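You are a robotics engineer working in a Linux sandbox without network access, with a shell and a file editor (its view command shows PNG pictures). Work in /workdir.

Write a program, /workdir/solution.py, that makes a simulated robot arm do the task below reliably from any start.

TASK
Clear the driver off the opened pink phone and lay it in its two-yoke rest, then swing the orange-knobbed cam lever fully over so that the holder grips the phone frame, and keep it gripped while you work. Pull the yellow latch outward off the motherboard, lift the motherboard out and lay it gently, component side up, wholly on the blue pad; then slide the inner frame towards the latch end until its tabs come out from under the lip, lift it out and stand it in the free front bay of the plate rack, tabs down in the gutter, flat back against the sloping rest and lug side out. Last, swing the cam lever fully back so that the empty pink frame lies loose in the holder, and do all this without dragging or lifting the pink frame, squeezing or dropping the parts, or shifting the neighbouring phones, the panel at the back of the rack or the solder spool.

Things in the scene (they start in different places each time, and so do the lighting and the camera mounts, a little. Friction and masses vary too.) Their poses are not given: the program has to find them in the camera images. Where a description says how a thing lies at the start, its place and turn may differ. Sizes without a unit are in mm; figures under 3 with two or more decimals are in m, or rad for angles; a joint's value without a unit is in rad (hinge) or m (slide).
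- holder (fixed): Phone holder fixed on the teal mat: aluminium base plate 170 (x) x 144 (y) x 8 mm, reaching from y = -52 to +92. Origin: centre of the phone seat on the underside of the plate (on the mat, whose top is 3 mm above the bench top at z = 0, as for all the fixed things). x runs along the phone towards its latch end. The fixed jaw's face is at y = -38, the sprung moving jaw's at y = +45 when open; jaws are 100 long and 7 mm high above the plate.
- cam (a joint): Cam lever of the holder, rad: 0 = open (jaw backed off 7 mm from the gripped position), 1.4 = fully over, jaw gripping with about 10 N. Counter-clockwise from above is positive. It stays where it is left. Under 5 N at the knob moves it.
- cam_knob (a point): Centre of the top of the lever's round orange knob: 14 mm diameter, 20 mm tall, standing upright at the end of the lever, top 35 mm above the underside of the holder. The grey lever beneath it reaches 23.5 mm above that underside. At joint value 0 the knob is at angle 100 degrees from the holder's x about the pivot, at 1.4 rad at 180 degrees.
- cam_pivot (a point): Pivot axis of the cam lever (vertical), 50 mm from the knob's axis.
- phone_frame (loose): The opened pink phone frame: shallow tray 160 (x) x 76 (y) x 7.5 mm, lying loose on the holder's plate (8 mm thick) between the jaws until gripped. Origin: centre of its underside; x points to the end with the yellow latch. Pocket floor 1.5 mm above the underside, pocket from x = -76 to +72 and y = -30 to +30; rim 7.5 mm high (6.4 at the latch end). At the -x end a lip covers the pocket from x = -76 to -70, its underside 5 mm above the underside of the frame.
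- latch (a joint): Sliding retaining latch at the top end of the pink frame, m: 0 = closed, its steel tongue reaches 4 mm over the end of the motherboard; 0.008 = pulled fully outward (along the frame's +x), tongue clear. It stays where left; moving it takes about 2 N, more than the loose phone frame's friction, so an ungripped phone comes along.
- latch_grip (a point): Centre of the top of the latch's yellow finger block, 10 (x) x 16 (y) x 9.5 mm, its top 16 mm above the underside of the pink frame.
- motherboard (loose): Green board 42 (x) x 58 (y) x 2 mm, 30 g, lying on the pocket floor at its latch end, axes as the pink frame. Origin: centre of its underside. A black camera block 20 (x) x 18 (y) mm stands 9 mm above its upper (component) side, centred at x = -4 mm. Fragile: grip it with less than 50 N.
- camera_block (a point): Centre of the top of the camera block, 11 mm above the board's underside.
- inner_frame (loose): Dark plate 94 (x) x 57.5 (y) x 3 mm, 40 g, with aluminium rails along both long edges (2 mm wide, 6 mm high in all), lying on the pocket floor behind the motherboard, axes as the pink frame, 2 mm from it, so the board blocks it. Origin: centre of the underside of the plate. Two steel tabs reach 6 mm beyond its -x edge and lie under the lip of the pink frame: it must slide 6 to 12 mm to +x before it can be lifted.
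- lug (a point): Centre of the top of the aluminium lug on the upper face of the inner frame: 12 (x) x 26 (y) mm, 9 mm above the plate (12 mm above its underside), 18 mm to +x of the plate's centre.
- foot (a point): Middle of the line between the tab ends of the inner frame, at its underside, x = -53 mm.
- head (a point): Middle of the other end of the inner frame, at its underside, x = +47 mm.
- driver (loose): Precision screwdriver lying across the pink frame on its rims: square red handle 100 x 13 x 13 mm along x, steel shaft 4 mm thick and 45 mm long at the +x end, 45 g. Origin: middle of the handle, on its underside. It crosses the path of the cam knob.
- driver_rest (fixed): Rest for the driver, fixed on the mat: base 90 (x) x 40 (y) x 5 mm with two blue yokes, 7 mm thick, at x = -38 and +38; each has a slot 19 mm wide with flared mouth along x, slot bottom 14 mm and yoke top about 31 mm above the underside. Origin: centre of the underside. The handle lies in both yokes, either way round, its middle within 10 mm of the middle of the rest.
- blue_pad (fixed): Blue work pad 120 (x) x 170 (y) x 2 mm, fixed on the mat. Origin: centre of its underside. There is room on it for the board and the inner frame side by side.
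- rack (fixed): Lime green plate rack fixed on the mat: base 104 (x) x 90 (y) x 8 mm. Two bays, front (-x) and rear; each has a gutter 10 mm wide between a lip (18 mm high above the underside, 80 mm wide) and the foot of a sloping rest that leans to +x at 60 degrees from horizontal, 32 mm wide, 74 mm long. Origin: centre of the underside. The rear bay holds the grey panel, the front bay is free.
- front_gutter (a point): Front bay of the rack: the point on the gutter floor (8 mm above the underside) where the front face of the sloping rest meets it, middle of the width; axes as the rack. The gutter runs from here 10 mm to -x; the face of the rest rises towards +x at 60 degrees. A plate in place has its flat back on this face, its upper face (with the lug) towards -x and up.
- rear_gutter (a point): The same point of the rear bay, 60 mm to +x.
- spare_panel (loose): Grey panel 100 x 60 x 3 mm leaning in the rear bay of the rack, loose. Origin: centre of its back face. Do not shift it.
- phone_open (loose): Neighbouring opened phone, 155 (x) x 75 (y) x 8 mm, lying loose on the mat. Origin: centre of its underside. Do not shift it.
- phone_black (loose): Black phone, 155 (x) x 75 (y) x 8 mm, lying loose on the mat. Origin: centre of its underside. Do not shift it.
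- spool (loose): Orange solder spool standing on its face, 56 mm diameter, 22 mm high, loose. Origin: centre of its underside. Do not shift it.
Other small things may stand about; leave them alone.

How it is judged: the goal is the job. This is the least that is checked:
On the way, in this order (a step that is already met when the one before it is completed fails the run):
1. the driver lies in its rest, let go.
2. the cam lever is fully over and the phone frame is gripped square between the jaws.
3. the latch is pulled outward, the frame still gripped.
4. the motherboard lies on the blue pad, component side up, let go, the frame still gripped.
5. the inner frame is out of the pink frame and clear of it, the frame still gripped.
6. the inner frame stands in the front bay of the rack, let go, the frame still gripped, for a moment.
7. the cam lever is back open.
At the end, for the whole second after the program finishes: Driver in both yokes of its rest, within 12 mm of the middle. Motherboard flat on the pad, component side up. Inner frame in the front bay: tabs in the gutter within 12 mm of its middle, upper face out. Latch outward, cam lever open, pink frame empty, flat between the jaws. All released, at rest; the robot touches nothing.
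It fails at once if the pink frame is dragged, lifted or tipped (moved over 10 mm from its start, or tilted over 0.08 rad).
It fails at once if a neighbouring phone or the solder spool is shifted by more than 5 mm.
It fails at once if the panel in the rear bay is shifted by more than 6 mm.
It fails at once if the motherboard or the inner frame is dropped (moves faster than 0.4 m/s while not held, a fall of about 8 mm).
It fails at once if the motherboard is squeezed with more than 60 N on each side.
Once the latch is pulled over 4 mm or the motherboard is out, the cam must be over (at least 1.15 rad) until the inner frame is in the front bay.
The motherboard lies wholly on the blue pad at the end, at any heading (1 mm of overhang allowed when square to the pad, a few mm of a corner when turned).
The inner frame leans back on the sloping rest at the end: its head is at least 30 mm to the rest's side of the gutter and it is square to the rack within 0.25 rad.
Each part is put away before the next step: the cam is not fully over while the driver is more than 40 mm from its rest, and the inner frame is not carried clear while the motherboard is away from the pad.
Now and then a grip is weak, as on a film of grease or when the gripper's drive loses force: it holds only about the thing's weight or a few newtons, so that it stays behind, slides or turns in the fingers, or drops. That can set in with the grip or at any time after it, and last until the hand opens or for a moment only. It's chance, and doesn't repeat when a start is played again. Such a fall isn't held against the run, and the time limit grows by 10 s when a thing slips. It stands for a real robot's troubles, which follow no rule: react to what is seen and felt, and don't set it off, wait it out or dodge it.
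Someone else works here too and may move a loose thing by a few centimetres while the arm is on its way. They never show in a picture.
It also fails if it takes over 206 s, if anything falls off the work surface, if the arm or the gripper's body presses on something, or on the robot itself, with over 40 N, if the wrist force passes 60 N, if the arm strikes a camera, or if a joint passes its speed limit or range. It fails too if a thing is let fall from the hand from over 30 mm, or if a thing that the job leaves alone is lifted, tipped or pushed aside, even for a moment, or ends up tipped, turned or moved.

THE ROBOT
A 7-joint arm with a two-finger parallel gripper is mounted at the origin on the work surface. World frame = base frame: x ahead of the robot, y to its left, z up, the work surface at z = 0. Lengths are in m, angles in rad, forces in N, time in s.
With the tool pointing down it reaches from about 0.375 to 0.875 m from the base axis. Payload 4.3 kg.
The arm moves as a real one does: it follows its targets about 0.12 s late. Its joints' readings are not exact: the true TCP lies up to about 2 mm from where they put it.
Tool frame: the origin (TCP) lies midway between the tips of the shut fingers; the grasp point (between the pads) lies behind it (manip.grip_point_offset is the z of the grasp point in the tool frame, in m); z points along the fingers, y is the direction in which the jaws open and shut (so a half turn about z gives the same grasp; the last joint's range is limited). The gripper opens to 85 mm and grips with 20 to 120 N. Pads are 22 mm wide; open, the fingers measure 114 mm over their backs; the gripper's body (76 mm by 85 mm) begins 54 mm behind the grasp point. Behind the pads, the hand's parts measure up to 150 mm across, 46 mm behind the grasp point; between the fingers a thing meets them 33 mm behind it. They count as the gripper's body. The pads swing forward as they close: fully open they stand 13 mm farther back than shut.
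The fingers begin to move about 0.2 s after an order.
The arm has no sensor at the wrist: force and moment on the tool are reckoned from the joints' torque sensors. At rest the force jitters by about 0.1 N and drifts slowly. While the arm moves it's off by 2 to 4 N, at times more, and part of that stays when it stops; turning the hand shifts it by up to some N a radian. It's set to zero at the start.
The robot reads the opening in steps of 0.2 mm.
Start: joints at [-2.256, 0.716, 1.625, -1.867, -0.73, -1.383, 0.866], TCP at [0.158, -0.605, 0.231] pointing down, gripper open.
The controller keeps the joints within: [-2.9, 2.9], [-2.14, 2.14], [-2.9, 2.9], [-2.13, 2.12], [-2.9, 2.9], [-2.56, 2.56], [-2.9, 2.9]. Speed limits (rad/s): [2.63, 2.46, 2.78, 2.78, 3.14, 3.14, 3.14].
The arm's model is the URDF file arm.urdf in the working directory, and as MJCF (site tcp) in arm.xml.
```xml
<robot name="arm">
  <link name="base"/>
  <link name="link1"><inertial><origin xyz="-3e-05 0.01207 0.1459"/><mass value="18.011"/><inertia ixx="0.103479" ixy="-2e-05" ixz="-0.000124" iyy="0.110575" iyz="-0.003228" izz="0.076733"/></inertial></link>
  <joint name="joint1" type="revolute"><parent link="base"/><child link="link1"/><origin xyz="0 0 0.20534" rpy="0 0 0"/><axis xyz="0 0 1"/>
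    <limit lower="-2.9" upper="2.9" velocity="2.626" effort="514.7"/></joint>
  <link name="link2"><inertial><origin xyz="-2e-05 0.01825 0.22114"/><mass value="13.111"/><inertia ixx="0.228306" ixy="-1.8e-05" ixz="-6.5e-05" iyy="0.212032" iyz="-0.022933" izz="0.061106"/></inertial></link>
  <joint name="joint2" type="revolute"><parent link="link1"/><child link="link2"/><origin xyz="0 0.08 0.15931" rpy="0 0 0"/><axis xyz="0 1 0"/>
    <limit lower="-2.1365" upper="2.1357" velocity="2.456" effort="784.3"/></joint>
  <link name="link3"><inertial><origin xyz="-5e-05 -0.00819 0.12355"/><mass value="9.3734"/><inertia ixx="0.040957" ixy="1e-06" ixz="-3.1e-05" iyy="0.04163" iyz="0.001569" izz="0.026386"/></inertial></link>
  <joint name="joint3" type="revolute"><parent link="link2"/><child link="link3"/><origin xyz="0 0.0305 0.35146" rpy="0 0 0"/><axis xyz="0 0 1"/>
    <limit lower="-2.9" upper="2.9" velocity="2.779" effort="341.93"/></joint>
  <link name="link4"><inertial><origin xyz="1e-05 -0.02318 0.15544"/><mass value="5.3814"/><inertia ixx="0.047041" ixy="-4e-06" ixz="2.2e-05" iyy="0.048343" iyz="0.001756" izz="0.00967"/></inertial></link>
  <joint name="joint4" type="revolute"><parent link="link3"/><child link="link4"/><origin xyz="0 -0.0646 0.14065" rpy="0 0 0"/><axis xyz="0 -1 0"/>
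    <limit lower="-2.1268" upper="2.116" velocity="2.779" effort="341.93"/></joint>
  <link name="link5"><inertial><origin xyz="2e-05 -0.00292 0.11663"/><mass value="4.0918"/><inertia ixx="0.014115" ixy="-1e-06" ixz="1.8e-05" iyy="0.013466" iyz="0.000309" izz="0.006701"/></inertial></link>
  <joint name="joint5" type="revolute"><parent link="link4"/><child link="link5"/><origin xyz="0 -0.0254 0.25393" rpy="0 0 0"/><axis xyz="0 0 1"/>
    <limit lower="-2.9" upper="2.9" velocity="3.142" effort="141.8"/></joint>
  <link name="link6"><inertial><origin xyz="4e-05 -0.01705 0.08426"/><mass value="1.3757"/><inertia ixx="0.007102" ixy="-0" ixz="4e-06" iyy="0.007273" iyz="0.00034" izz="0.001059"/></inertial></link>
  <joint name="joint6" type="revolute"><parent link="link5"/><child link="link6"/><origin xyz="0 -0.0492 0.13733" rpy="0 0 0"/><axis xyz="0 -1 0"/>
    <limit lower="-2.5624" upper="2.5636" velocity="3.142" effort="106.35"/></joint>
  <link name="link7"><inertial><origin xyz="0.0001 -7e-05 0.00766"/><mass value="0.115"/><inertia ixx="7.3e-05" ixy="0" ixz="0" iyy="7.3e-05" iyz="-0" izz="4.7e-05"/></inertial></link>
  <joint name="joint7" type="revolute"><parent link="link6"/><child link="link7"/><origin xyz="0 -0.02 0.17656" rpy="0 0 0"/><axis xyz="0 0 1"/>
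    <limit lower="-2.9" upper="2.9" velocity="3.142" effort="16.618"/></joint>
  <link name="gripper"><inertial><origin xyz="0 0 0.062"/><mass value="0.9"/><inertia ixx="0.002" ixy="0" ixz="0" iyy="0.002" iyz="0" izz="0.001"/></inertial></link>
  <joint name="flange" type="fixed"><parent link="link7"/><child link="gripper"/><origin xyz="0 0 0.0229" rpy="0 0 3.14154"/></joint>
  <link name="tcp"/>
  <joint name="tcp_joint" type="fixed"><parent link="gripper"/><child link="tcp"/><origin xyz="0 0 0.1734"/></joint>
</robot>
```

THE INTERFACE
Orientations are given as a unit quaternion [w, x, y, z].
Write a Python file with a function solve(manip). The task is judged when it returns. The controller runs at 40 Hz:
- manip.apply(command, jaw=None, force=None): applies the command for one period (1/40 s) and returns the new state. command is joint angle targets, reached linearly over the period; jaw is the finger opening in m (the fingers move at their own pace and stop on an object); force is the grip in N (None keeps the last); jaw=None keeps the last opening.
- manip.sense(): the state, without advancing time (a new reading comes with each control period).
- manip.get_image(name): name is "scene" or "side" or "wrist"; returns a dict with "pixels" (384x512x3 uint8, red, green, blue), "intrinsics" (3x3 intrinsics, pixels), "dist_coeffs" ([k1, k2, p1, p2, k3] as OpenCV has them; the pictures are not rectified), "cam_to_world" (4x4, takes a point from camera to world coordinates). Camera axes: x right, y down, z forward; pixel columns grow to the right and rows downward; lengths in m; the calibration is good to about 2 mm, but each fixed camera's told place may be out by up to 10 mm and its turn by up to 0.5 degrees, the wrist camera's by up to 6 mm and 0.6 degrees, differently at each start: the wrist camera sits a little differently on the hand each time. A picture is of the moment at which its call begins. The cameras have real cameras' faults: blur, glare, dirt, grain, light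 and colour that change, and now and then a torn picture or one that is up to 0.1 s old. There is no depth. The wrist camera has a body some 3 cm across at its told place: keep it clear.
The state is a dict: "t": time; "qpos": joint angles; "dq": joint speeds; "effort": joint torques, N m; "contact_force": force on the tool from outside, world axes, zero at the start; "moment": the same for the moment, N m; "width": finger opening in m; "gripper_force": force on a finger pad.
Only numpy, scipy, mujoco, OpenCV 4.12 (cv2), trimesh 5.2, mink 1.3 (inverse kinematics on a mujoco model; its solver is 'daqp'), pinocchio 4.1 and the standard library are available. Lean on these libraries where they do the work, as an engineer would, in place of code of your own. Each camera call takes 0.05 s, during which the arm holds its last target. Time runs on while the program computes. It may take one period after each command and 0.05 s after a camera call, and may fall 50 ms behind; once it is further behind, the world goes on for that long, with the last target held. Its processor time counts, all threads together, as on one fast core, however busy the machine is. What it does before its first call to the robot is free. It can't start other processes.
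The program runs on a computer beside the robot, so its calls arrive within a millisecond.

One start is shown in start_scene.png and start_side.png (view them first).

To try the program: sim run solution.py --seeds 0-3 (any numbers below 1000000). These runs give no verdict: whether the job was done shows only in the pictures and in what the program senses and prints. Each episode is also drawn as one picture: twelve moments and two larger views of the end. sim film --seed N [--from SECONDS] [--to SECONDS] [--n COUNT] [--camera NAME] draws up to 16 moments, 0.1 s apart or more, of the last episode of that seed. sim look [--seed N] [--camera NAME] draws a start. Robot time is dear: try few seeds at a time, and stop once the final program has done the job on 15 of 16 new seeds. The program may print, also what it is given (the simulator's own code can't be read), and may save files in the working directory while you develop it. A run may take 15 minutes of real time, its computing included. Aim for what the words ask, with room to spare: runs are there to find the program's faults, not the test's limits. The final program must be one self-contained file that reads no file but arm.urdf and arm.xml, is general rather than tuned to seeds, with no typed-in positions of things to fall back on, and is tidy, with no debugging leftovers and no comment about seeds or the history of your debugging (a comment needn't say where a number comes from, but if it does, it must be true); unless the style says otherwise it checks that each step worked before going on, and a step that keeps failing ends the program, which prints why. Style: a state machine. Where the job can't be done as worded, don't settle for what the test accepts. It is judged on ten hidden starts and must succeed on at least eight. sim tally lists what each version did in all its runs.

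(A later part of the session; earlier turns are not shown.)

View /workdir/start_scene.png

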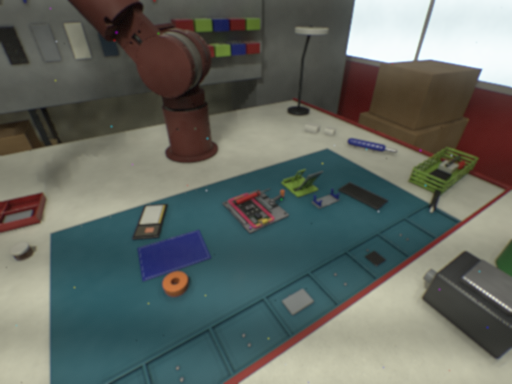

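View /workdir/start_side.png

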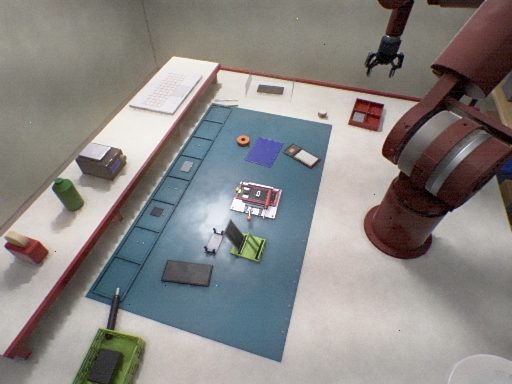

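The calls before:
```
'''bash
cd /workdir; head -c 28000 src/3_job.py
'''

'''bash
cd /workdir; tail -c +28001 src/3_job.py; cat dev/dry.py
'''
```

```text


# ---------------------------------------------------------------- sizes and grips

MAT_TOP = 3.0
CLUTTER_TOP = 48.0                      # everything on the mat but the rack is well below this
CAM_PIVOT = at(10, 80, 0, np.radians(100))      # in the holder, x along the open lever
CAM_OVER = 1.4
LATCH_SHUT, LATCH_STROKE = 79.6, 8.0    # along the pink frame, as are the next three
BOARD_SEAT = 48.5
FRAME_SEAT, FRAME_FREE = -21.5, -12.5
IN_REST = at(z=14)
IN_RACK = at(-34, 0, 8, pitch=-np.pi / 3) @ at(53)
SURFACES = [(PAD, (70, 95), 2), (REST, (20, 8), 14), (PHONE, (55, 4), 1.5), (PHONE, (85, 55), 7.5)]
ABOVE_BAY = (-8, 0, 42)                 # where the inner frame waits, from its place in the rack

# A grip across the part's y: place along its x, fingertip height, width, opening before, force.
Grip = namedtuple("Grip", "x z size opening force")
GRIPS = {DRIVER: Grip(5, 2.5, 13, 25, 30),
         BOARD: Grip(-4, 5.2, 18, 30, 25),
         INNER_FRAME: Grip(18, 4.6, 26, 35, 40)}
PLAY = 1.5                              # on each side of the knob or the latch between the fingers

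SEEN, GLIMPSED = 0.6, 0.4               # least quality of a free view, and of one past the fingers


def lifted(pose, height):
    return at(z=height) @ pose


def levelled(pose, height):
    return at(*xyz(pose)[:2], height, yaw_of(pose))


def shifted(pose, axes, offset):
    """The pose moved by an offset (mm) given in the axes of another pose."""
    return at(*axes[:3, :3] @ offset) @ pose


def grasp_of(shape, lean, turn):
    """The tool's pose in a part. A hand that leans along the part's x grips with a corner of its pads."""
    grip = GRIPS[shape]
    return at(grip.x, 0, grip.z, pitch=lean) @ at(-11 * np.sign(lean), yaw=turn) @ DOWN


def grid(xs, ys, z, spacing=8.0):
    axes = (np.linspace(low, high, 2 + int((high - low) / spacing)) for low, high in (xs, ys))
    return np.array(list(product(*axes, [z]))) * MM


# Points on the things in the hand's way, and balls (x, y, z, radius) that fill the hand and its loads.
RACK_POINTS = np.vstack([grid((-52, 52), (-45, 45), 12),
                         transform(at(-34, 0, 8, pitch=-np.pi / 3), grid((0, 74), (-16, 16), 0)),
                         transform(at(26, 0, 8, pitch=-np.pi / 3), grid((0, 102), (-34, 34), 3))])
RAISED_POINTS = {INNER_FRAME: grid((12, 24), (-13, 13), 12, 3), BOARD: grid((-14, 6), (-9, 9), 11, 3),
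                 PHONE: grid((74, 93), (-8, 8), 16, 3), HOLDER: grid((-10, 22), (66, 137), 35, 3),
                 REST: np.vstack([grid((x - 4, x + 4), (-20, 20), 31, 3) for x in (-38, 38)])}
LOAD_BALLS = {DRIVER: [(x, 0, 6.5, 9) for x in range(-45, 95, 12)],
              BOARD: list(product((-15, 0, 15), (-24, -8, 8, 24), [3], [8])),
              INNER_FRAME: list(product(range(-48, 47, 13), (-24, -8, 8, 24), [3], [7]))}
MARGINS = (4, -4)       # wished and least clearance; the points and balls are some 8 mm oversize together


def hand_balls(opening):
    finger = [(opening / 2 + 4, -12, 12), (opening / 2 + 7, -30, 14), (opening / 2 + 16, -52, 22),
              (30, -72, 22), (55, -72, 22), (55, -95, 22)]
    body = [*product((-23, 23), (-27, 27), [-88], [17]), (0, 0, -115, 52), (0, 0, -160, 52), (67, 7, -142, 24)]
    return body + [(0, side * y, z, radius) for y, z, radius in finger for side in (-1, 1)]


# ---------------------------------------------------------------- skills

class Worker:
    """Knows where things are and what the hand holds; travels, finds, takes and lays things down."""

    def __init__(self, manip):
        self.arm = Arm(manip)
        self.eye = Eye(manip, self.arm)
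        self.poses = {}
        self.astray = set()         # parts that may have fallen anywhere
        self.load, self.in_hand = None, None

    def relative(self, shape, base):
        return inv(self.poses[base]) @ self.poses[shape]

    def driver_in_rest(self):
        lie = inv(IN_REST) @ self.relative(DRIVER, REST)
        return np.all(abs(xyz(lie)) < (8, 5, 4)) and abs(lie[0, 0]) > 0.99

    def board_on_pad(self):
        lie = self.relative(BOARD, PAD)
        corners = transform(lie, grid((-21, 21), (-29, 29), 0, 100)) / MM
        return np.all(abs(corners[:, :2]) < (56, 81)) and tilt_of(lie) < 0.1

    def frame_in_rack(self):
        lie = inv(IN_RACK) @ self.relative(INNER_FRAME, RACK)
        foot = xyz(self.relative(INNER_FRAME, RACK) @ at(-53)) - xyz(IN_RACK @ at(-53))
        return np.all(abs(foot - (-3, 0, 0)) < (8, 9, 5)) and turn_of(lie) < 0.15

    def balls(self, tool, planned=None):
        """Centres and radii of the balls that fill the hand and its load, or a planned (load, pose in hand)."""
        shape, in_hand = planned or (self.load, self.in_hand)
        balls = np.array(hand_balls(max(self.arm.jaw, 25))) * MM
        if shape:
            load = np.array(LOAD_BALLS[shape]) * MM
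            balls = np.vstack([balls, np.c_[transform(in_hand, load[:, :3]), load[:, 3]]])
        return transform(tool, balls[:, :3]), balls[:, 3]

    def rack_points(self):
        points = transform(self.poses[RACK], RACK_POINTS)
        if INNER_FRAME in self.poses and self.frame_in_rack():
            points = np.vstack([points, transform(self.poses[INNER_FRAME], INNER_FRAME.points)])
        return points

    def rack_clearance(self, tool, planned=None):
        centres, radii = self.balls(tool, planned)
        return (cdist(centres, self.rack_points()).min(axis=1) - radii).min() / MM

    def lowest_point(self, tool):
        centres, radii = self.balls(tool)
        return (centres[:, 2] - radii).min() / MM

    def is_usable(self, tool, margin=MARGINS[0], planned=None):
        """Whether the hand can come straight down to a pose."""
        return (tilt_of(tool @ DOWN) < 0.9
                and all(self.rack_clearance(lifted(tool, height), planned) > margin for height in range(0, 100, 15))
                and self.arm.reaches(tool, lifted(tool, 60)))

    def first_usable(self, tools, purpose):
        for margin, tool in product(MARGINS, tools):
            if self.is_usable(tool, margin):
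                return tool
        raise Fault(f"the hand has no way to {purpose}")

    def travel(self, goal):
        """Go up, across and down, no higher than it takes to clear everything."""
        arm = self.arm
        acceleration = 0.6 if self.load else 1.0
        for height in range(50, 260, 15):
            ends = [lifted(pose, max(0, height - xyz(pose)[2])) for pose in (arm.pose, goal)]
            if all(self.lowest_point(p) > CLUTTER_TOP and self.rack_clearance(p) > 14 for p in arm.between(*ends)):
                break
        for pose in (*ends, goal):
            arm.move(pose, acceleration)

    def look_at(self, pose, height=55, yaw=0.0, aside=0.0):
        """A picture of a place, from a hand that stands back so that the fingers do not hide it."""
        above = levelled(pose @ at(z=45), max(xyz(pose)[2] + height, CLUTTER_TOP + 5))
        for back, turn in product((35, 10, -20), (yaw, yaw + np.pi)):
            tool = above @ at(yaw=turn) @ at(-back, aside) @ DOWN
            while self.rack_clearance(tool) < 12 + (85 - self.arm.jaw) / 2:     # room to open the hand
                tool = lifted(tool, 10)
            if self.is_usable(tool):
                self.travel(tool)
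                return self.eye.look()
        raise Fault(f"the camera cannot be brought over {xyz(pose).round()} mm")

    def sight(self, shape, view, doubt=LYING_FLAT, least=SEEN):
        """Update the pose of a thing that is about where it was."""
        for picture in self.eye.retakes(view):
            sighting = self.eye.search_near(shape, picture, self.poses[shape], doubt)
            if sighting.quality > least:
                self.poses[shape] = sighting.pose
                return
        raise Fault(f"the {shape.name} is not where it should be")

    def find(self, shape):
        """Update a loose part's pose, wherever it has got to."""
        last = self.poses[shape]
        sighting = self.eye.search_near(shape, self.look_at(last, yaw=self.facing(shape)), last)
        unmoved = norm(xyz(sighting.pose) - xyz(last)) < 2
        if sighting.quality > (0.55 if unmoved else 0.75) and shape not in self.astray:
            self.poses[shape] = sighting.pose
            return
        for rough in chain([sighting], self.hunt(shape)):
            if rough.quality > SEEN and self.measure_closely(shape, rough.pose):
                self.astray.discard(shape)
                return
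        raise Fault(f"the {shape.name} cannot be found right side up")

    def hunt(self, shape):
        """Rough sightings from higher up, at and around the place where a part was last."""
        last = self.poses[shape]
        self.arm.jaw = 85.0
        for dx, dy in ((0, 0), (0, 110), (0, -110), (90, 0), (-70, 0)):
            place = at(*xyz(last)[:2] + (dx, dy), MAT_TOP)
            if self.arm.reaches(lifted(place, 150) @ DOWN):
                view = self.look_at(place, 150)
                sightings = [self.eye.search_area(shape, view, xyz(lifted(place, z)), (110, 150)) for z in (1, 13)]
                tilted = [last, self.poses[RACK] @ IN_RACK] if shape is INNER_FRAME else [last]
                sightings += [self.eye.search_near(shape, view, pose, LYING_ANYHOW) for pose in tilted]
                yield max(sightings, key=lambda s: s.quality)

    def measure_closely(self, shape, guess):
        """Get a part's height and tilt as well, from two sides. False if it is not there after all."""
        doubt = LYING_ANYHOW * [1, 1, 1, shape is not DRIVER, 1, 1]
        views = [self.look_at(at(*xyz(guess @ at(z=45))), 25 + 30 * tilt_of(guess), aside=aside)
                 for aside in (-45, 45)]
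        starts = [self.eye.search_near(shape, view, pose, doubt).pose
                  for view in views for pose in (guess, guess @ HALF_TURN)]
        pose, quality = max((self.eye.refine(shape, views, start, doubt, (7, 4, 3, 2)) for start in starts),
                            key=lambda s: s.quality)
        if quality > 0.68:
            self.poses[shape] = self.settled(pose) if tilt_of(pose) < 0.035 else pose
        return quality > 0.68

    def settled(self, pose):
        """The pose made level and, if a known surface there is at about its height, put on that."""
        heights = [MAT_TOP]
        for shape, half_size, z in SURFACES:
            if np.all(abs(xyz(inv(self.poses[shape]) @ pose)[:2]) < half_size):
                heights = [h for h in heights if h != MAT_TOP] + [xyz(self.poses[shape])[2] + z]
        seen = xyz(pose)[2]
        nearest = min(heights, key=lambda height: abs(height - seen))
        return levelled(pose, nearest if abs(nearest - seen) < 3.5 else seen)

    def take(self, shape, tool):
        """Close the fingers on a part, after a last glance to see that it has not been moved."""
        arm, grip = self.arm, GRIPS[shape]
        arm.jaw = grip.opening
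        self.travel(lifted(tool, 35))
        arm.move(lifted(tool, 14))
        planned = self.poses[shape]
        self.sight(shape, self.eye.look(), least=GLIMPSED)
        change = inv(planned) @ self.poses[shape]
        if np.any(abs(xyz(change)[:2]) > (4.5, 2.5)) or turn_of(change) > 0.08:
            raise Fault(f"the {shape.name} has been moved")
        self.poses[shape] = planned
        if arm.creep(lifted(tool, -0.5), 12, 6):
            raise Fault(f"the fingers met something on the way to the {shape.name}")
        arm.creep(tool, 2.5, 6)     # closing pads press the part down; an arm that last rose gives way
        arm.grip(grip.size, grip.force)
        self.load, self.in_hand = shape, inv(tool) @ planned

    def straddle(self, tool, size):
        """Put the fingers loosely on both sides of a handle."""
        self.arm.jaw = size + 12.0
        self.travel(lifted(tool, 13))
        if self.arm.creep(tool, 12, 6):
            raise Fault("the fingers met something on the way down")
        self.arm.set_jaw(size + 2 * PLAY)

    def check_load(self):
        """See how the part lies in the fingers. Returns whether it has slid or turned there."""
        for _ in range(3):
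            view = self.eye.look()
            expected, pivot = view.tool @ self.in_hand, inv(self.in_hand)
            sighting = self.eye.refine(self.load, [view], expected, IN_FINGERS, pivot=pivot)
            if sighting.quality < SEEN:
                trials = [view.tool @ at(0, 0, z, pitch=pitch) @ self.in_hand
                          for z in (0, 4) for pitch in np.arange(-1.5, 1.5, 0.04)]
                other = self.eye.search(self.load, view, trials, 16, IN_FINGERS, pivot=pivot)
                sighting = other if other.quality > sighting.quality + 0.1 else sighting
            if sighting.quality > GLIMPSED:
                change = inv(expected) @ sighting.pose
                slipped = norm(xyz(change)) > 3 or turn_of(change) > (0.12 if self.load is BOARD else 0.07)
                if slipped:
                    self.in_hand = inv(view.tool) @ sighting.pose
                return slipped
        raise Fault(f"the {self.load.name} is not seen in the fingers")

    def lift(self):
        if self.arm.creep(lifted(self.arm.pose, 12), 12, 8, firm=True):
            raise Fault(f"the {self.load.name} catches on something")
        if self.check_load():
            raise Fault(f"the {self.load.name} slides in the fingers")

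    def touch_down(self, tool):
        """From a little above the given tool pose, lower the load until it is felt to land."""
        if self.arm.creep(lifted(tool, 4.5), 10, 5):
            raise Fault(f"the {self.load.name} met something above its place")
        self.arm.creep(lifted(tool, -3), 2.0 if self.load is BOARD else 3.5, 2.5)

    def release(self):
        self.poses[self.load] = self.arm.pose @ self.in_hand
        self.arm.set_jaw(GRIPS[self.load].opening)
        self.load = None

    def lay_down(self, places):
        """Lay the load on the first of the places that the hand can get to, and look at it there."""
        shape = self.load
        for _ in range(3):
            tool = self.first_usable((place @ inv(self.in_hand) for place in places), f"lay the {shape.name} down")
            self.travel(lifted(tool, 30))
            if not self.check_load():
                break
        else:
            raise Fault(f"the {shape.name} keeps sliding in the fingers")
        self.arm.move(lifted(tool, 18 if shape is DRIVER else 9), 0.3)
        self.touch_down(tool)
        self.release()
        self.poses[shape] = self.settled(self.poses[shape])
        self.arm.creep(self.arm.pose @ at(z=-12 - 25 * tilt_of(tool @ DOWN)), 25, 10)
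        self.find(shape)

    def facing(self, shape):
        """0 or a half turn: the hand's heading along the part that is nearer its present one."""
        return np.pi * (abs(wrap(yaw_of(self.poses[shape]) - yaw_of(self.arm.pose))) > np.pi / 2)

    def ways_to_grip(self, shape, leans=(0, 0.6, -0.6)):
        self.arm.jaw = GRIPS[shape].opening
        turn = self.facing(shape)
        return [grasp_of(shape, lean, way) for lean in leans for way in (turn, turn + np.pi)]

    def free_hand(self):
        """After a fault: set down whatever is still held, open the fingers and rise."""
        arm, shape = self.arm, self.load
        if shape:
            taken_from = self.poses[shape]
            has_left = xyz(arm.pose @ self.in_hand)[2] > xyz(taken_from)[2] + 3
            try:
                self.set_down_safely()
            except Fault as fault:
                print(f"          while setting the {shape.name} down: {fault}")
            if arm.has_lost_grip():
                self.poses[shape] = levelled(arm.pose @ self.in_hand, xyz(taken_from)[2])
                self.load = arm.held_width = None
            else:
                self.release()
                if not has_left:
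                    self.poses[shape][2, 3] = taken_from[2, 3]
                    self.poses[shape][:3, :3] = taken_from[:3, :3]
            if has_left or norm(xyz(self.poses[shape]) - xyz(taken_from)) > 15:
                self.astray.add(shape)
        elif arm.jaw == 0 and arm.width > 2:
            arm.set_jaw(arm.width + 10)
        arm.creep(lifted(arm.pose, 15), 20, 15)

    def set_down_safely(self):
        """Lower the load where it was taken if it is still there, or else on the pad."""
        arm, place = self.arm, self.poses[self.load]
        if arm.has_lost_grip():
            return
        if norm(xyz(arm.pose @ self.in_hand)[:2] - xyz(place)[:2]) > 30:
            place = self.pad_places(self.load)[0]
            yaw, pitch, _ = arm.angles(place @ inv(self.in_hand))
            tools = (at(*xyz(place)[:2], 90, yaw, np.clip(pitch, -most, most)) @ DOWN for most in (0.7, 0.35, 0))
            self.travel(self.first_usable(tools, "reach the pad"))
        gap = self.lowest_point(arm.pose) - xyz(place)[2]
        if gap < 1 or not arm.creep(lifted(arm.pose, -gap), 20, 5):
            arm.creep(lifted(arm.pose, -12), 3, 2.5)

    def pad_places(self, shape):
        """The motherboard has the pad's half nearer the holder; the other half is for regripping."""
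        pad = self.poses[PAD]
        near = np.sign(xyz(self.relative(HOLDER, PAD))[1])
        place = pad @ at(0, near * (24 if shape is BOARD else -49), 2)
        heading = yaw_of(self.arm.pose @ self.in_hand)
        return sorted((place @ at(yaw=k * np.pi / 2) for k in range(4)), key=lambda p: abs(wrap(yaw_of(p) - heading)))


# ---------------------------------------------------------------- the state machine

class Job(Worker):
    """A state raises a Fault if its step fails. It may return a state's name to branch there."""
    TRANSITIONS = {
        # state             on success          on a fault
        "survey":           ("calibrate",        "survey"),
        "calibrate":        ("measure_fixtures", "survey"),
        "measure_fixtures": ("pick_driver",      "survey"),
        "pick_driver":      ("rest_driver",      "pick_driver"),
        "rest_driver":      ("close_cam",        "pick_driver"),
        "close_cam":        ("pull_latch",       "close_cam"),
        "pull_latch":       ("pick_board",       "pull_latch"),
        "pick_board":       ("lay_board",        "pick_board"),
        "lay_board":        ("pick_frame",       "pick_board"),
        "pick_frame":       ("rack_frame",       "pick_frame"),
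        "park_frame":       ("pick_frame",       "pick_frame"),
        "rack_frame":       ("recheck",          "pick_frame"),
        "recheck":          ("open_cam",         "recheck"),
        "open_cam":         ("done",             "open_cam"),
    }
    TRIES = 5
    LAST_RECHECK = 170.0    # s; after this the time left is kept for the cam

    def __init__(self, manip):
        super().__init__(manip)
        self.faults = Counter()
        self.overview = {}      # the survey's best view of each fixed thing
        self.cam_at = None      # the stop that the lever was last taken to

    def run(self):
        state = "survey"
        while state != "done":
            print(f"{self.arm.state['t']:6.1f} s  {state}")
            on_success, on_fault = self.TRANSITIONS[state]
            try:
                state = getattr(self, state)() or on_success
            except Fault as fault:
                print(f"{self.arm.state['t']:6.1f} s  {state} failed: {fault}")
                self.faults[state] += 1
                self.free_hand()
                if self.faults[state] >= self.TRIES:
                    raise Fault(f"{state} failed {self.TRIES} times, last because {fault}") from fault
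                state = on_fault

    def survey(self):
        """Sweep the camera over the mat to find the fixed things."""
        arm, best = self.arm, {}
        arm.jaw = 85.0
        arm.move(lifted(arm.pose, max(0, 200 - xyz(arm.pose)[2])))
        x = 550 + (0, 50, -50)[self.faults.total() % 3]
        for y in (-280, 0, 280):
            arm.swing(at(x, y, 390) @ DOWN)
            view = self.eye.look()
            for shape in (HOLDER, PAD, RACK, REST):
                sighting = self.eye.search_area(shape, view, (x - 10, y, MAT_TOP), (200, 200))
                if sighting.quality >= best.get(shape, 0):
                    best[shape], self.poses[shape], self.overview[shape] = sighting.quality, sighting.pose, view
        for shape, quality in best.items():
            if quality < 0.7:
                raise Fault(f"the {shape.name} is not found")

    def calibrate(self):
        """Learn the camera's mount by touching the holder's plate and viewing it from three sides."""
        arm, holder = self.arm, self.poses[HOLDER]
        views = [self.look_at(holder @ at(0, y, 15), 70, yaw) for y, yaw in ((25, 1.4), (15, 0))]
        holder = self.eye.search_near(HOLDER, views[1], holder).pose
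        bare_plate = holder @ at(56, 71, 8) @ DOWN
        arm.jaw = 0.0
        self.travel(lifted(bare_plate, 35))
        arm.move(lifted(bare_plate, 4.5), 0.2)
        arm.settle()
        if not arm.creep(lifted(bare_plate, -4), 3.5, 3):
            raise Fault("the holder's plate is not felt")
        holder = levelled(holder, xyz(arm.touched)[2] - 8)
        arm.move(lifted(bare_plate, 45))
        arm.jaw = 85.0
        views.append(self.look_at(holder @ at(0, 5, 15), 70, -np.pi / 2))

        guesses = {HOLDER: holder, PHONE: holder @ at(0, 3.5, 8), BOARD: holder @ at(BOARD_SEAT, 3.5, 9.5),
                   INNER_FRAME: holder @ at(FRAME_SEAT, 3.5, 9.5)}
        sightings = {shape: [(view, self.eye.search_near(shape, view, guess).pose) for view in views]
                     for shape, guess in guesses.items()}
        sightings[HOLDER].insert(0, (self.overview[HOLDER], self.poses[HOLDER]))
        self.poses.update(self.eye.calibrate(sightings))
        if self.eye.quality(INNER_FRAME, views, self.poses[INNER_FRAME]) < SEEN:
            raise Fault("the views of the phone do not agree")
        on_rims = xyz(self.poses[PHONE] @ at(z=7.5))
        self.poses[DRIVER] = max((self.eye.search_area(DRIVER, view, on_rims, (80, 60)) for view in views[1:]),
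                                 key=lambda s: s.quality).pose

    def measure_fixtures(self):
        for shape in (PAD, RACK, REST):
            self.poses[shape] = self.eye.search_near(shape, self.overview[shape], self.poses[shape]).pose
        self.sight(RACK, self.look_at(self.poses[RACK] @ at(-10), 120))
        self.sight(REST, self.look_at(at(*xyz(self.poses[REST])), 90, -0.8))

    def pick_driver(self):
        self.arm.jaw = 50.0
        self.find(DRIVER)
        if self.driver_in_rest():
            return "close_cam"
        self.take(DRIVER, self.driver_grip())
        self.lift()

    def driver_grip(self):
        """A tool pose on the handle, near its balance point, that will also do at the rest."""
        driver = self.poses[DRIVER]
        spots = [at(x, 0, z) for z in (0, 2.5, 5) for x in (0, -8, 8, -16, 16)]
        for margin, grasp in product(MARGINS, self.ways_to_grip(DRIVER)):
            tool = next(filter(self.has_finger_room, driver @ spots @ grasp), None)
            if tool is not None and self.is_usable(tool, margin):
                in_hand = inv(tool) @ driver
                if any(self.is_usable(place @ inv(in_hand), margin, (DRIVER, in_hand)) for place in self.rest_places()):
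                    return tool
        raise Fault("the hand has no way to take the driver to its rest")

    def rest_places(self):
        """Poses for the driver, best first. Rolled ones keep the hand off the rack; the handle then falls flat."""
        def awkwardness(way):
            x, y, _ = xyz(inv(self.poses[HOLDER]) @ way @ at(95))
            shaft_at_holder = -85 < x < 100 and -50 < y < 150
            return shaft_at_holder, abs(wrap(yaw_of(way) - yaw_of(self.poses[DRIVER])))

        rest = self.poses[REST] @ IN_REST
        return [way @ at(z=6.5 * (np.cos(roll) + abs(np.sin(roll))), roll=roll) @ at(z=-6.5)
                for way in sorted((rest, rest @ HALF_TURN), key=awkwardness)
                for roll in sorted(np.linspace(-0.66, 0.66, 13), key=abs)]

    def has_finger_room(self, tool):
        raised = np.vstack([transform(self.poses[shape], points) for shape, points in RAISED_POINTS.items()])
        x, y, z = transform(inv(tool), raised).T / MM
        return not np.any((abs(x) < 13) & (abs(y) < GRIPS[DRIVER].opening / 2 + 10) & (z < 1))

    def rest_driver(self):
        self.lay_down(self.rest_places())
        self.sight(REST, self.eye.look(), least=GLIMPSED)
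        if not self.driver_in_rest():
            raise Fault("the driver does not lie in both yokes")

    def cam_angle(self):
        pivot = self.poses[HOLDER] @ CAM_PIVOT
        self.arm.jaw = 60.0
        view = self.look_at(self.poses[HOLDER] @ at(-15, 85, 25), 50, -0.5)
        trials = [pivot @ at(yaw=angle) for angle in np.arange(-0.1, 1.55, 0.02)]
        return yaw_of(inv(pivot) @ self.joint_pose(KNOB, view, trials, [0.0003, 0, 0, 0, 0, 0.2]))

    def joint_pose(self, shape, view, trials, doubt):
        for picture in self.eye.retakes(view):
            sighting = self.eye.search(shape, picture, trials, 0, np.array(doubt), count=2)
            if sighting.quality > 0.5:
                return sighting.pose
        raise Fault(f"the {shape.name} is not seen")

    def knob_grasp(self):
        """The tool's pose on the lever, leaning towards the pivot if the rack is close."""
        self.arm.jaw = 26.0
        for margin, lean in product(MARGINS, (0, 0.25, 0.45, 0.65)):
            grasp = at(47 if lean else 50, 0, 26, np.pi, lean) @ DOWN
            sweep = [self.poses[HOLDER] @ CAM_PIVOT @ at(yaw=angle) @ grasp for angle in np.linspace(-0.06, 1.46, 6)]
            if all(self.is_usable(tool, margin) for tool in sweep):
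                return grasp
        raise Fault("the hand has no room to swing the lever")

    def swing_cam(self, goal):
        """Take the lever to a stop. The knob runs loose between the fingers, so they cannot strain its pivot."""
        arm = self.arm
        start = self.cam_angle()
        if self.cam_at == goal and abs(start - goal) < 0.09:
            return
        way = 1 if goal > CAM_OVER / 2 else -1
        pivot, grasp = self.poses[HOLDER] @ CAM_PIVOT, self.knob_grasp()

        def around_knob(angle):
            return pivot @ at(yaw=angle) @ grasp

        self.straddle(around_knob(start), 14)
        near_stop = goal - way * 0.03
        if way * (near_stop - start) > 0.01:
            arc = arm.plan(map(around_knob, np.linspace(start, near_stop, 15)[1:]))
            arm.follow(arc, 0.6 + 1.4 * abs(near_stop - start))
        arm.creep(around_knob(goal + way * (0.03 + PLAY / 50)), 4, 6)
        arm.jaw = 26.0
        arm.move(around_knob(goal))
        arm.move(lifted(arm.pose, 25), 0.4)
        angle = self.cam_angle()
        if abs(angle - goal) > 0.09:
            raise Fault(f"the cam lever stands at {angle:.2f} rad")
        self.cam_at = goal

    def close_cam(self):
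        self.swing_cam(CAM_OVER)
        before = self.poses[PHONE]
        view = self.look_at(self.poses[PHONE] @ at(10), 70)
        self.sight(HOLDER, view, least=GLIMPSED)
        self.sight(PHONE, view)
        for part in (BOARD, INNER_FRAME):
            self.poses[part] = at(*xyz(self.poses[PHONE]) - xyz(before)) @ self.poses[part]
        seat = self.relative(PHONE, HOLDER)
        if abs(xyz(seat)[1]) > 1.2 or abs(yaw_of(seat)) > 0.02:
            raise Fault("the pink frame is not square against the fixed jaw")

    def latch_travel(self):
        self.arm.jaw = 60.0
        view = self.look_at(self.poses[PHONE] @ at(50), 50)
        self.sight(PHONE, view, least=GLIMPSED)
        shut = self.poses[PHONE] @ at(LATCH_SHUT)
        trials = [shut @ at(x) for x in range(-1, 10)]
        self.poses[LATCH] = self.joint_pose(LATCH, view, trials, [0.005, 0.0005, 0, 0, 0, 0])
        return xyz(inv(shut) @ self.poses[LATCH])[0]
```

```text

    def pull_latch(self):
        """Draw the latch to its stop, loose between the fingers: a tight grip would press it down hard."""
        arm = self.arm
        to_go = LATCH_STROKE - self.latch_travel()
        if to_go < 0.6:
            return
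        self.straddle(self.poses[LATCH] @ at(z=11, yaw=-np.pi / 2) @ DOWN, 10)
        arm.creep(shifted(arm.pose, self.poses[PHONE], (PLAY + to_go + 0.8, 0, 0)), 5, 5)
        arm.jaw = 22.0
        arm.move(shifted(arm.pose, self.poses[PHONE], (-PLAY, 0, 0)))
        arm.move(lifted(arm.pose, 30), 0.4)
        travel = self.latch_travel()
        if travel < LATCH_STROKE - 1:
            raise Fault(f"the latch is out by only {travel:.1f} mm")

    def pick_board(self):
        self.arm.jaw = 60.0
        self.find(BOARD)
        if self.board_on_pad():
            return "pick_frame"
        self.take(BOARD, self.first_usable(self.poses[BOARD] @ self.ways_to_grip(BOARD), "grip the motherboard"))
        self.lift()

    def lay_board(self):
        self.lay_down(self.pad_places(BOARD))
        if not self.board_on_pad():
            raise Fault("the motherboard does not lie wholly on the pad")

    def racking_grasp(self):
        """A grasp that shares the rack's slope between picking up and standing, if the arm can do both."""
        frame, rack = self.poses[INNER_FRAME], self.poses[RACK]
        self.arm.jaw = GRIPS[INNER_FRAME].opening
        for turn, lean in product((0, np.pi), (40, 43, 37, 46, 34, 31, 28, 48)):
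            grasp = grasp_of(INNER_FRAME, np.radians(lean), turn)
            standing = rack @ IN_RACK @ grasp
            if self.is_usable(frame @ at(9) @ grasp) and self.arm.reaches(standing, shifted(standing, rack, ABOVE_BAY)):
                return grasp
        return None

    def pick_frame(self):
        self.arm.jaw = 70.0
        self.find(INNER_FRAME)
        if self.frame_in_rack():
            return "recheck"
        frame, grasp = self.poses[INNER_FRAME], self.racking_grasp()
        grasps = self.ways_to_grip(INNER_FRAME) if grasp is None else [grasp]
        self.take(INNER_FRAME, self.first_usable(frame @ grasps, "grip the inner frame"))
        seat = self.relative(INNER_FRAME, PHONE)
        if np.all(abs(xyz(seat) - (FRAME_SEAT, 0, 1.5)) < (8, 3, 3)) and turn_of(seat) < 0.1:
            self.slide_frame_free(xyz(seat))
        self.lift()
        return "park_frame" if grasp is None else "rack_frame"

    def slide_frame_free(self, place):
        arm, phone = self.arm, self.poses[PHONE]
        arm.creep(lifted(arm.pose, 1.0), 2.0, 8, firm=True)     # off the floor, still below the lip
        arm.creep(shifted(arm.pose, phone, (FRAME_FREE - place[0], -place[1], 0)), 6, 8, firm=True)
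        self.check_load()
        if xyz(inv(phone) @ arm.pose @ self.in_hand)[0] < FRAME_FREE - 2:
            raise Fault("the inner frame's tabs are still under the lip")

    def park_frame(self):
        """Lay the inner frame on the pad, headed so that it can be taken again for the rack."""
        places = self.pad_places(INNER_FRAME)
        self.lay_down(sorted(places, key=lambda p: abs(wrap(yaw_of(p) - yaw_of(self.poses[RACK])))))
        if self.racking_grasp() is None:
            raise Fault("no grasp lets the arm stand the inner frame in the rack")

    def rack_frame(self):
        arm, rack = self.arm, self.poses[RACK]

        def tool(*offset):
            return shifted(rack @ IN_RACK @ inv(self.in_hand), rack, offset)

        for _ in range(3):
            self.travel(tool(*ABOVE_BAY))
            if not self.check_load():
                break
        else:
            raise Fault("the inner frame keeps sliding in the fingers")
        arm.move(tool(-4, 0, 15), 0.3)
        self.touch_down(tool(-4, 0, 0))
        arm.creep(lifted(arm.pose, 0.7), 3.5, 30)
        arm.creep(shifted(arm.pose, rack, (6, 0, 0)), 3.5, 2.5)
        away = tool(*ABOVE_BAY)
        self.release()
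        arm.creep(shifted(arm.pose, rack, (-8, 0, 10)), 15, 10)
        arm.jaw = 70.0
        arm.move(away, 0.4)
        self.sight(INNER_FRAME, self.eye.look(), LYING_ANYHOW / 3, GLIMPSED)
        if not self.frame_in_rack():
            raise Fault("the inner frame does not stand properly in the bay")

    def recheck(self):
        """Someone else works here too: see that what was put away is still in its place."""
        if self.arm.state["t"] > self.LAST_RECHECK:
            return None
        self.find(DRIVER)
        if not self.driver_in_rest():
            return "pick_driver"
        self.find(BOARD)
        return None if self.board_on_pad() else "pick_board"

    def open_cam(self):
        self.swing_cam(0.0)
        self.sight(PHONE, self.look_at(self.poses[PHONE] @ at(10), 80))


def solve(manip):
    cv2.setNumThreads(0)
    try:
        Job(manip).run()
    except Fault as fault:
        print(f"Giving up: {fault}.")
    else:
        print("The job is done.")
exec(open('dev/off.py').read())
from multiprocessing import Pool
import io,contextlib
G=pickle.load(open('data/good.pkl','rb'))
def one(seed):
    P=dict(zip((HOLDER,RACK,REST,PAD),[at(-12)@levelled(p,3) for p in G[seed]]));info={'clr':(99,'')}
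    class M:
        q=np.array([-2.256,.716,1.625,-1.867,-.73,-1.383,.866]);t=0;w=.085;size=0;n=0
        def sense(s):return dict(qpos=s.q,dq=s.q*0,effort=s.q*0,contact_force=np.zeros(3),t=s.t,width=s.w,gripper_force=40)
        def apply(s,q,jaw,force):
            s.q=j.arm.q;s.t+=DT;s.w=jaw or s.size;s.n+=1
            if s.n%4==0 and RACK in j.poses and not(st[0]=='rack_frame' and norm(xyz(inv(P[RACK])@j.arm.pose)-(-10,0,90))<32):info['clr']=min(info['clr'],(round(float(j.rack_clearance(j.arm.pose)),1),st[0]))
            return s.sense()
    m=M();j=Job(m);st=['']
    for n in Job.TRANSITIONS:
        def f(n=n):st[0]=n;return getattr(Job,n)(j)
        setattr(j,n,f)
    class E:
        def look(s):j.arm.settle()
        def retakes(s,v):return [v]
        def search_area(s,sh,*a):return Sighting(P[sh] if sh in P else P[HOLDER]@at(-45,15,15.5,1.4+.3*(seed%2)),1)
        def search_near(s,sh,v,g,*a):return Sighting(P[HOLDER]@at(z=8) if sh is PHONE and st[0]!='calibrate' else g,1)
        def calibrate(s,S):return {k:v[-1][1] for k,v in S.items()}
        def refine(s,*a):raise SystemError
        def quality(s,*a):return 1
    j.eye=E();j.check_load=lambda:False;cams=iter([.05,1.4,1.4,0]);lat=iter([1,9])
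    j.joint_pose=lambda sh,v,tr,d:P[HOLDER]@CAM_PIVOT@at(yaw=next(cams)) if sh is KNOB else tr[next(lat)]
    def grip(size,f):m.size=size*MM;Arm.grip(j.arm,size,f);info[st[0]]=round(float(tilt_of(j.arm.pose@DOWN)),2)
    def creep(g,v,l,**k):
        if st[0] in('rest_driver','close_cam','open_cam'):info[st[0]]=j.arm.angles(g)[1:].round(2).tolist()
        if l<=3:d=xyz(g)-xyz(j.arm.pose);g=at(*-d/norm(d)*(4 if l==3 else 3))@g;j.arm.touched=g
        Arm.creep(j.arm,g,v,l);return l<=3
    j.arm.grip=grip;j.arm.creep=creep;o=io.StringIO();t=time.process_time()
    with contextlib.redirect_stdout(o):
        try:j.run()
        except Exception as e:print('failed END',repr(e))
    return seed,(round(m.t),xyz(inv(P[RACK])@P[REST])[:2].round(),j.arm.q),info,[l for l in o.getvalue().split('\n') if 'failed' in l or 'park' in l][:2]
R=Pool(4).map(one,sorted(G))
for s,t,i,f in R:
    if f or i['clr'][0]<8 or any(abs(x)>.01 for k in ('rest_driver','close_cam','open_cam') for x in i.get(k,[])):print(s,t,i,f)
print(sorted(t for s,t,i,f in R)[::12],Counter(i.get('pick_frame') for s,t,i,f in R))
```

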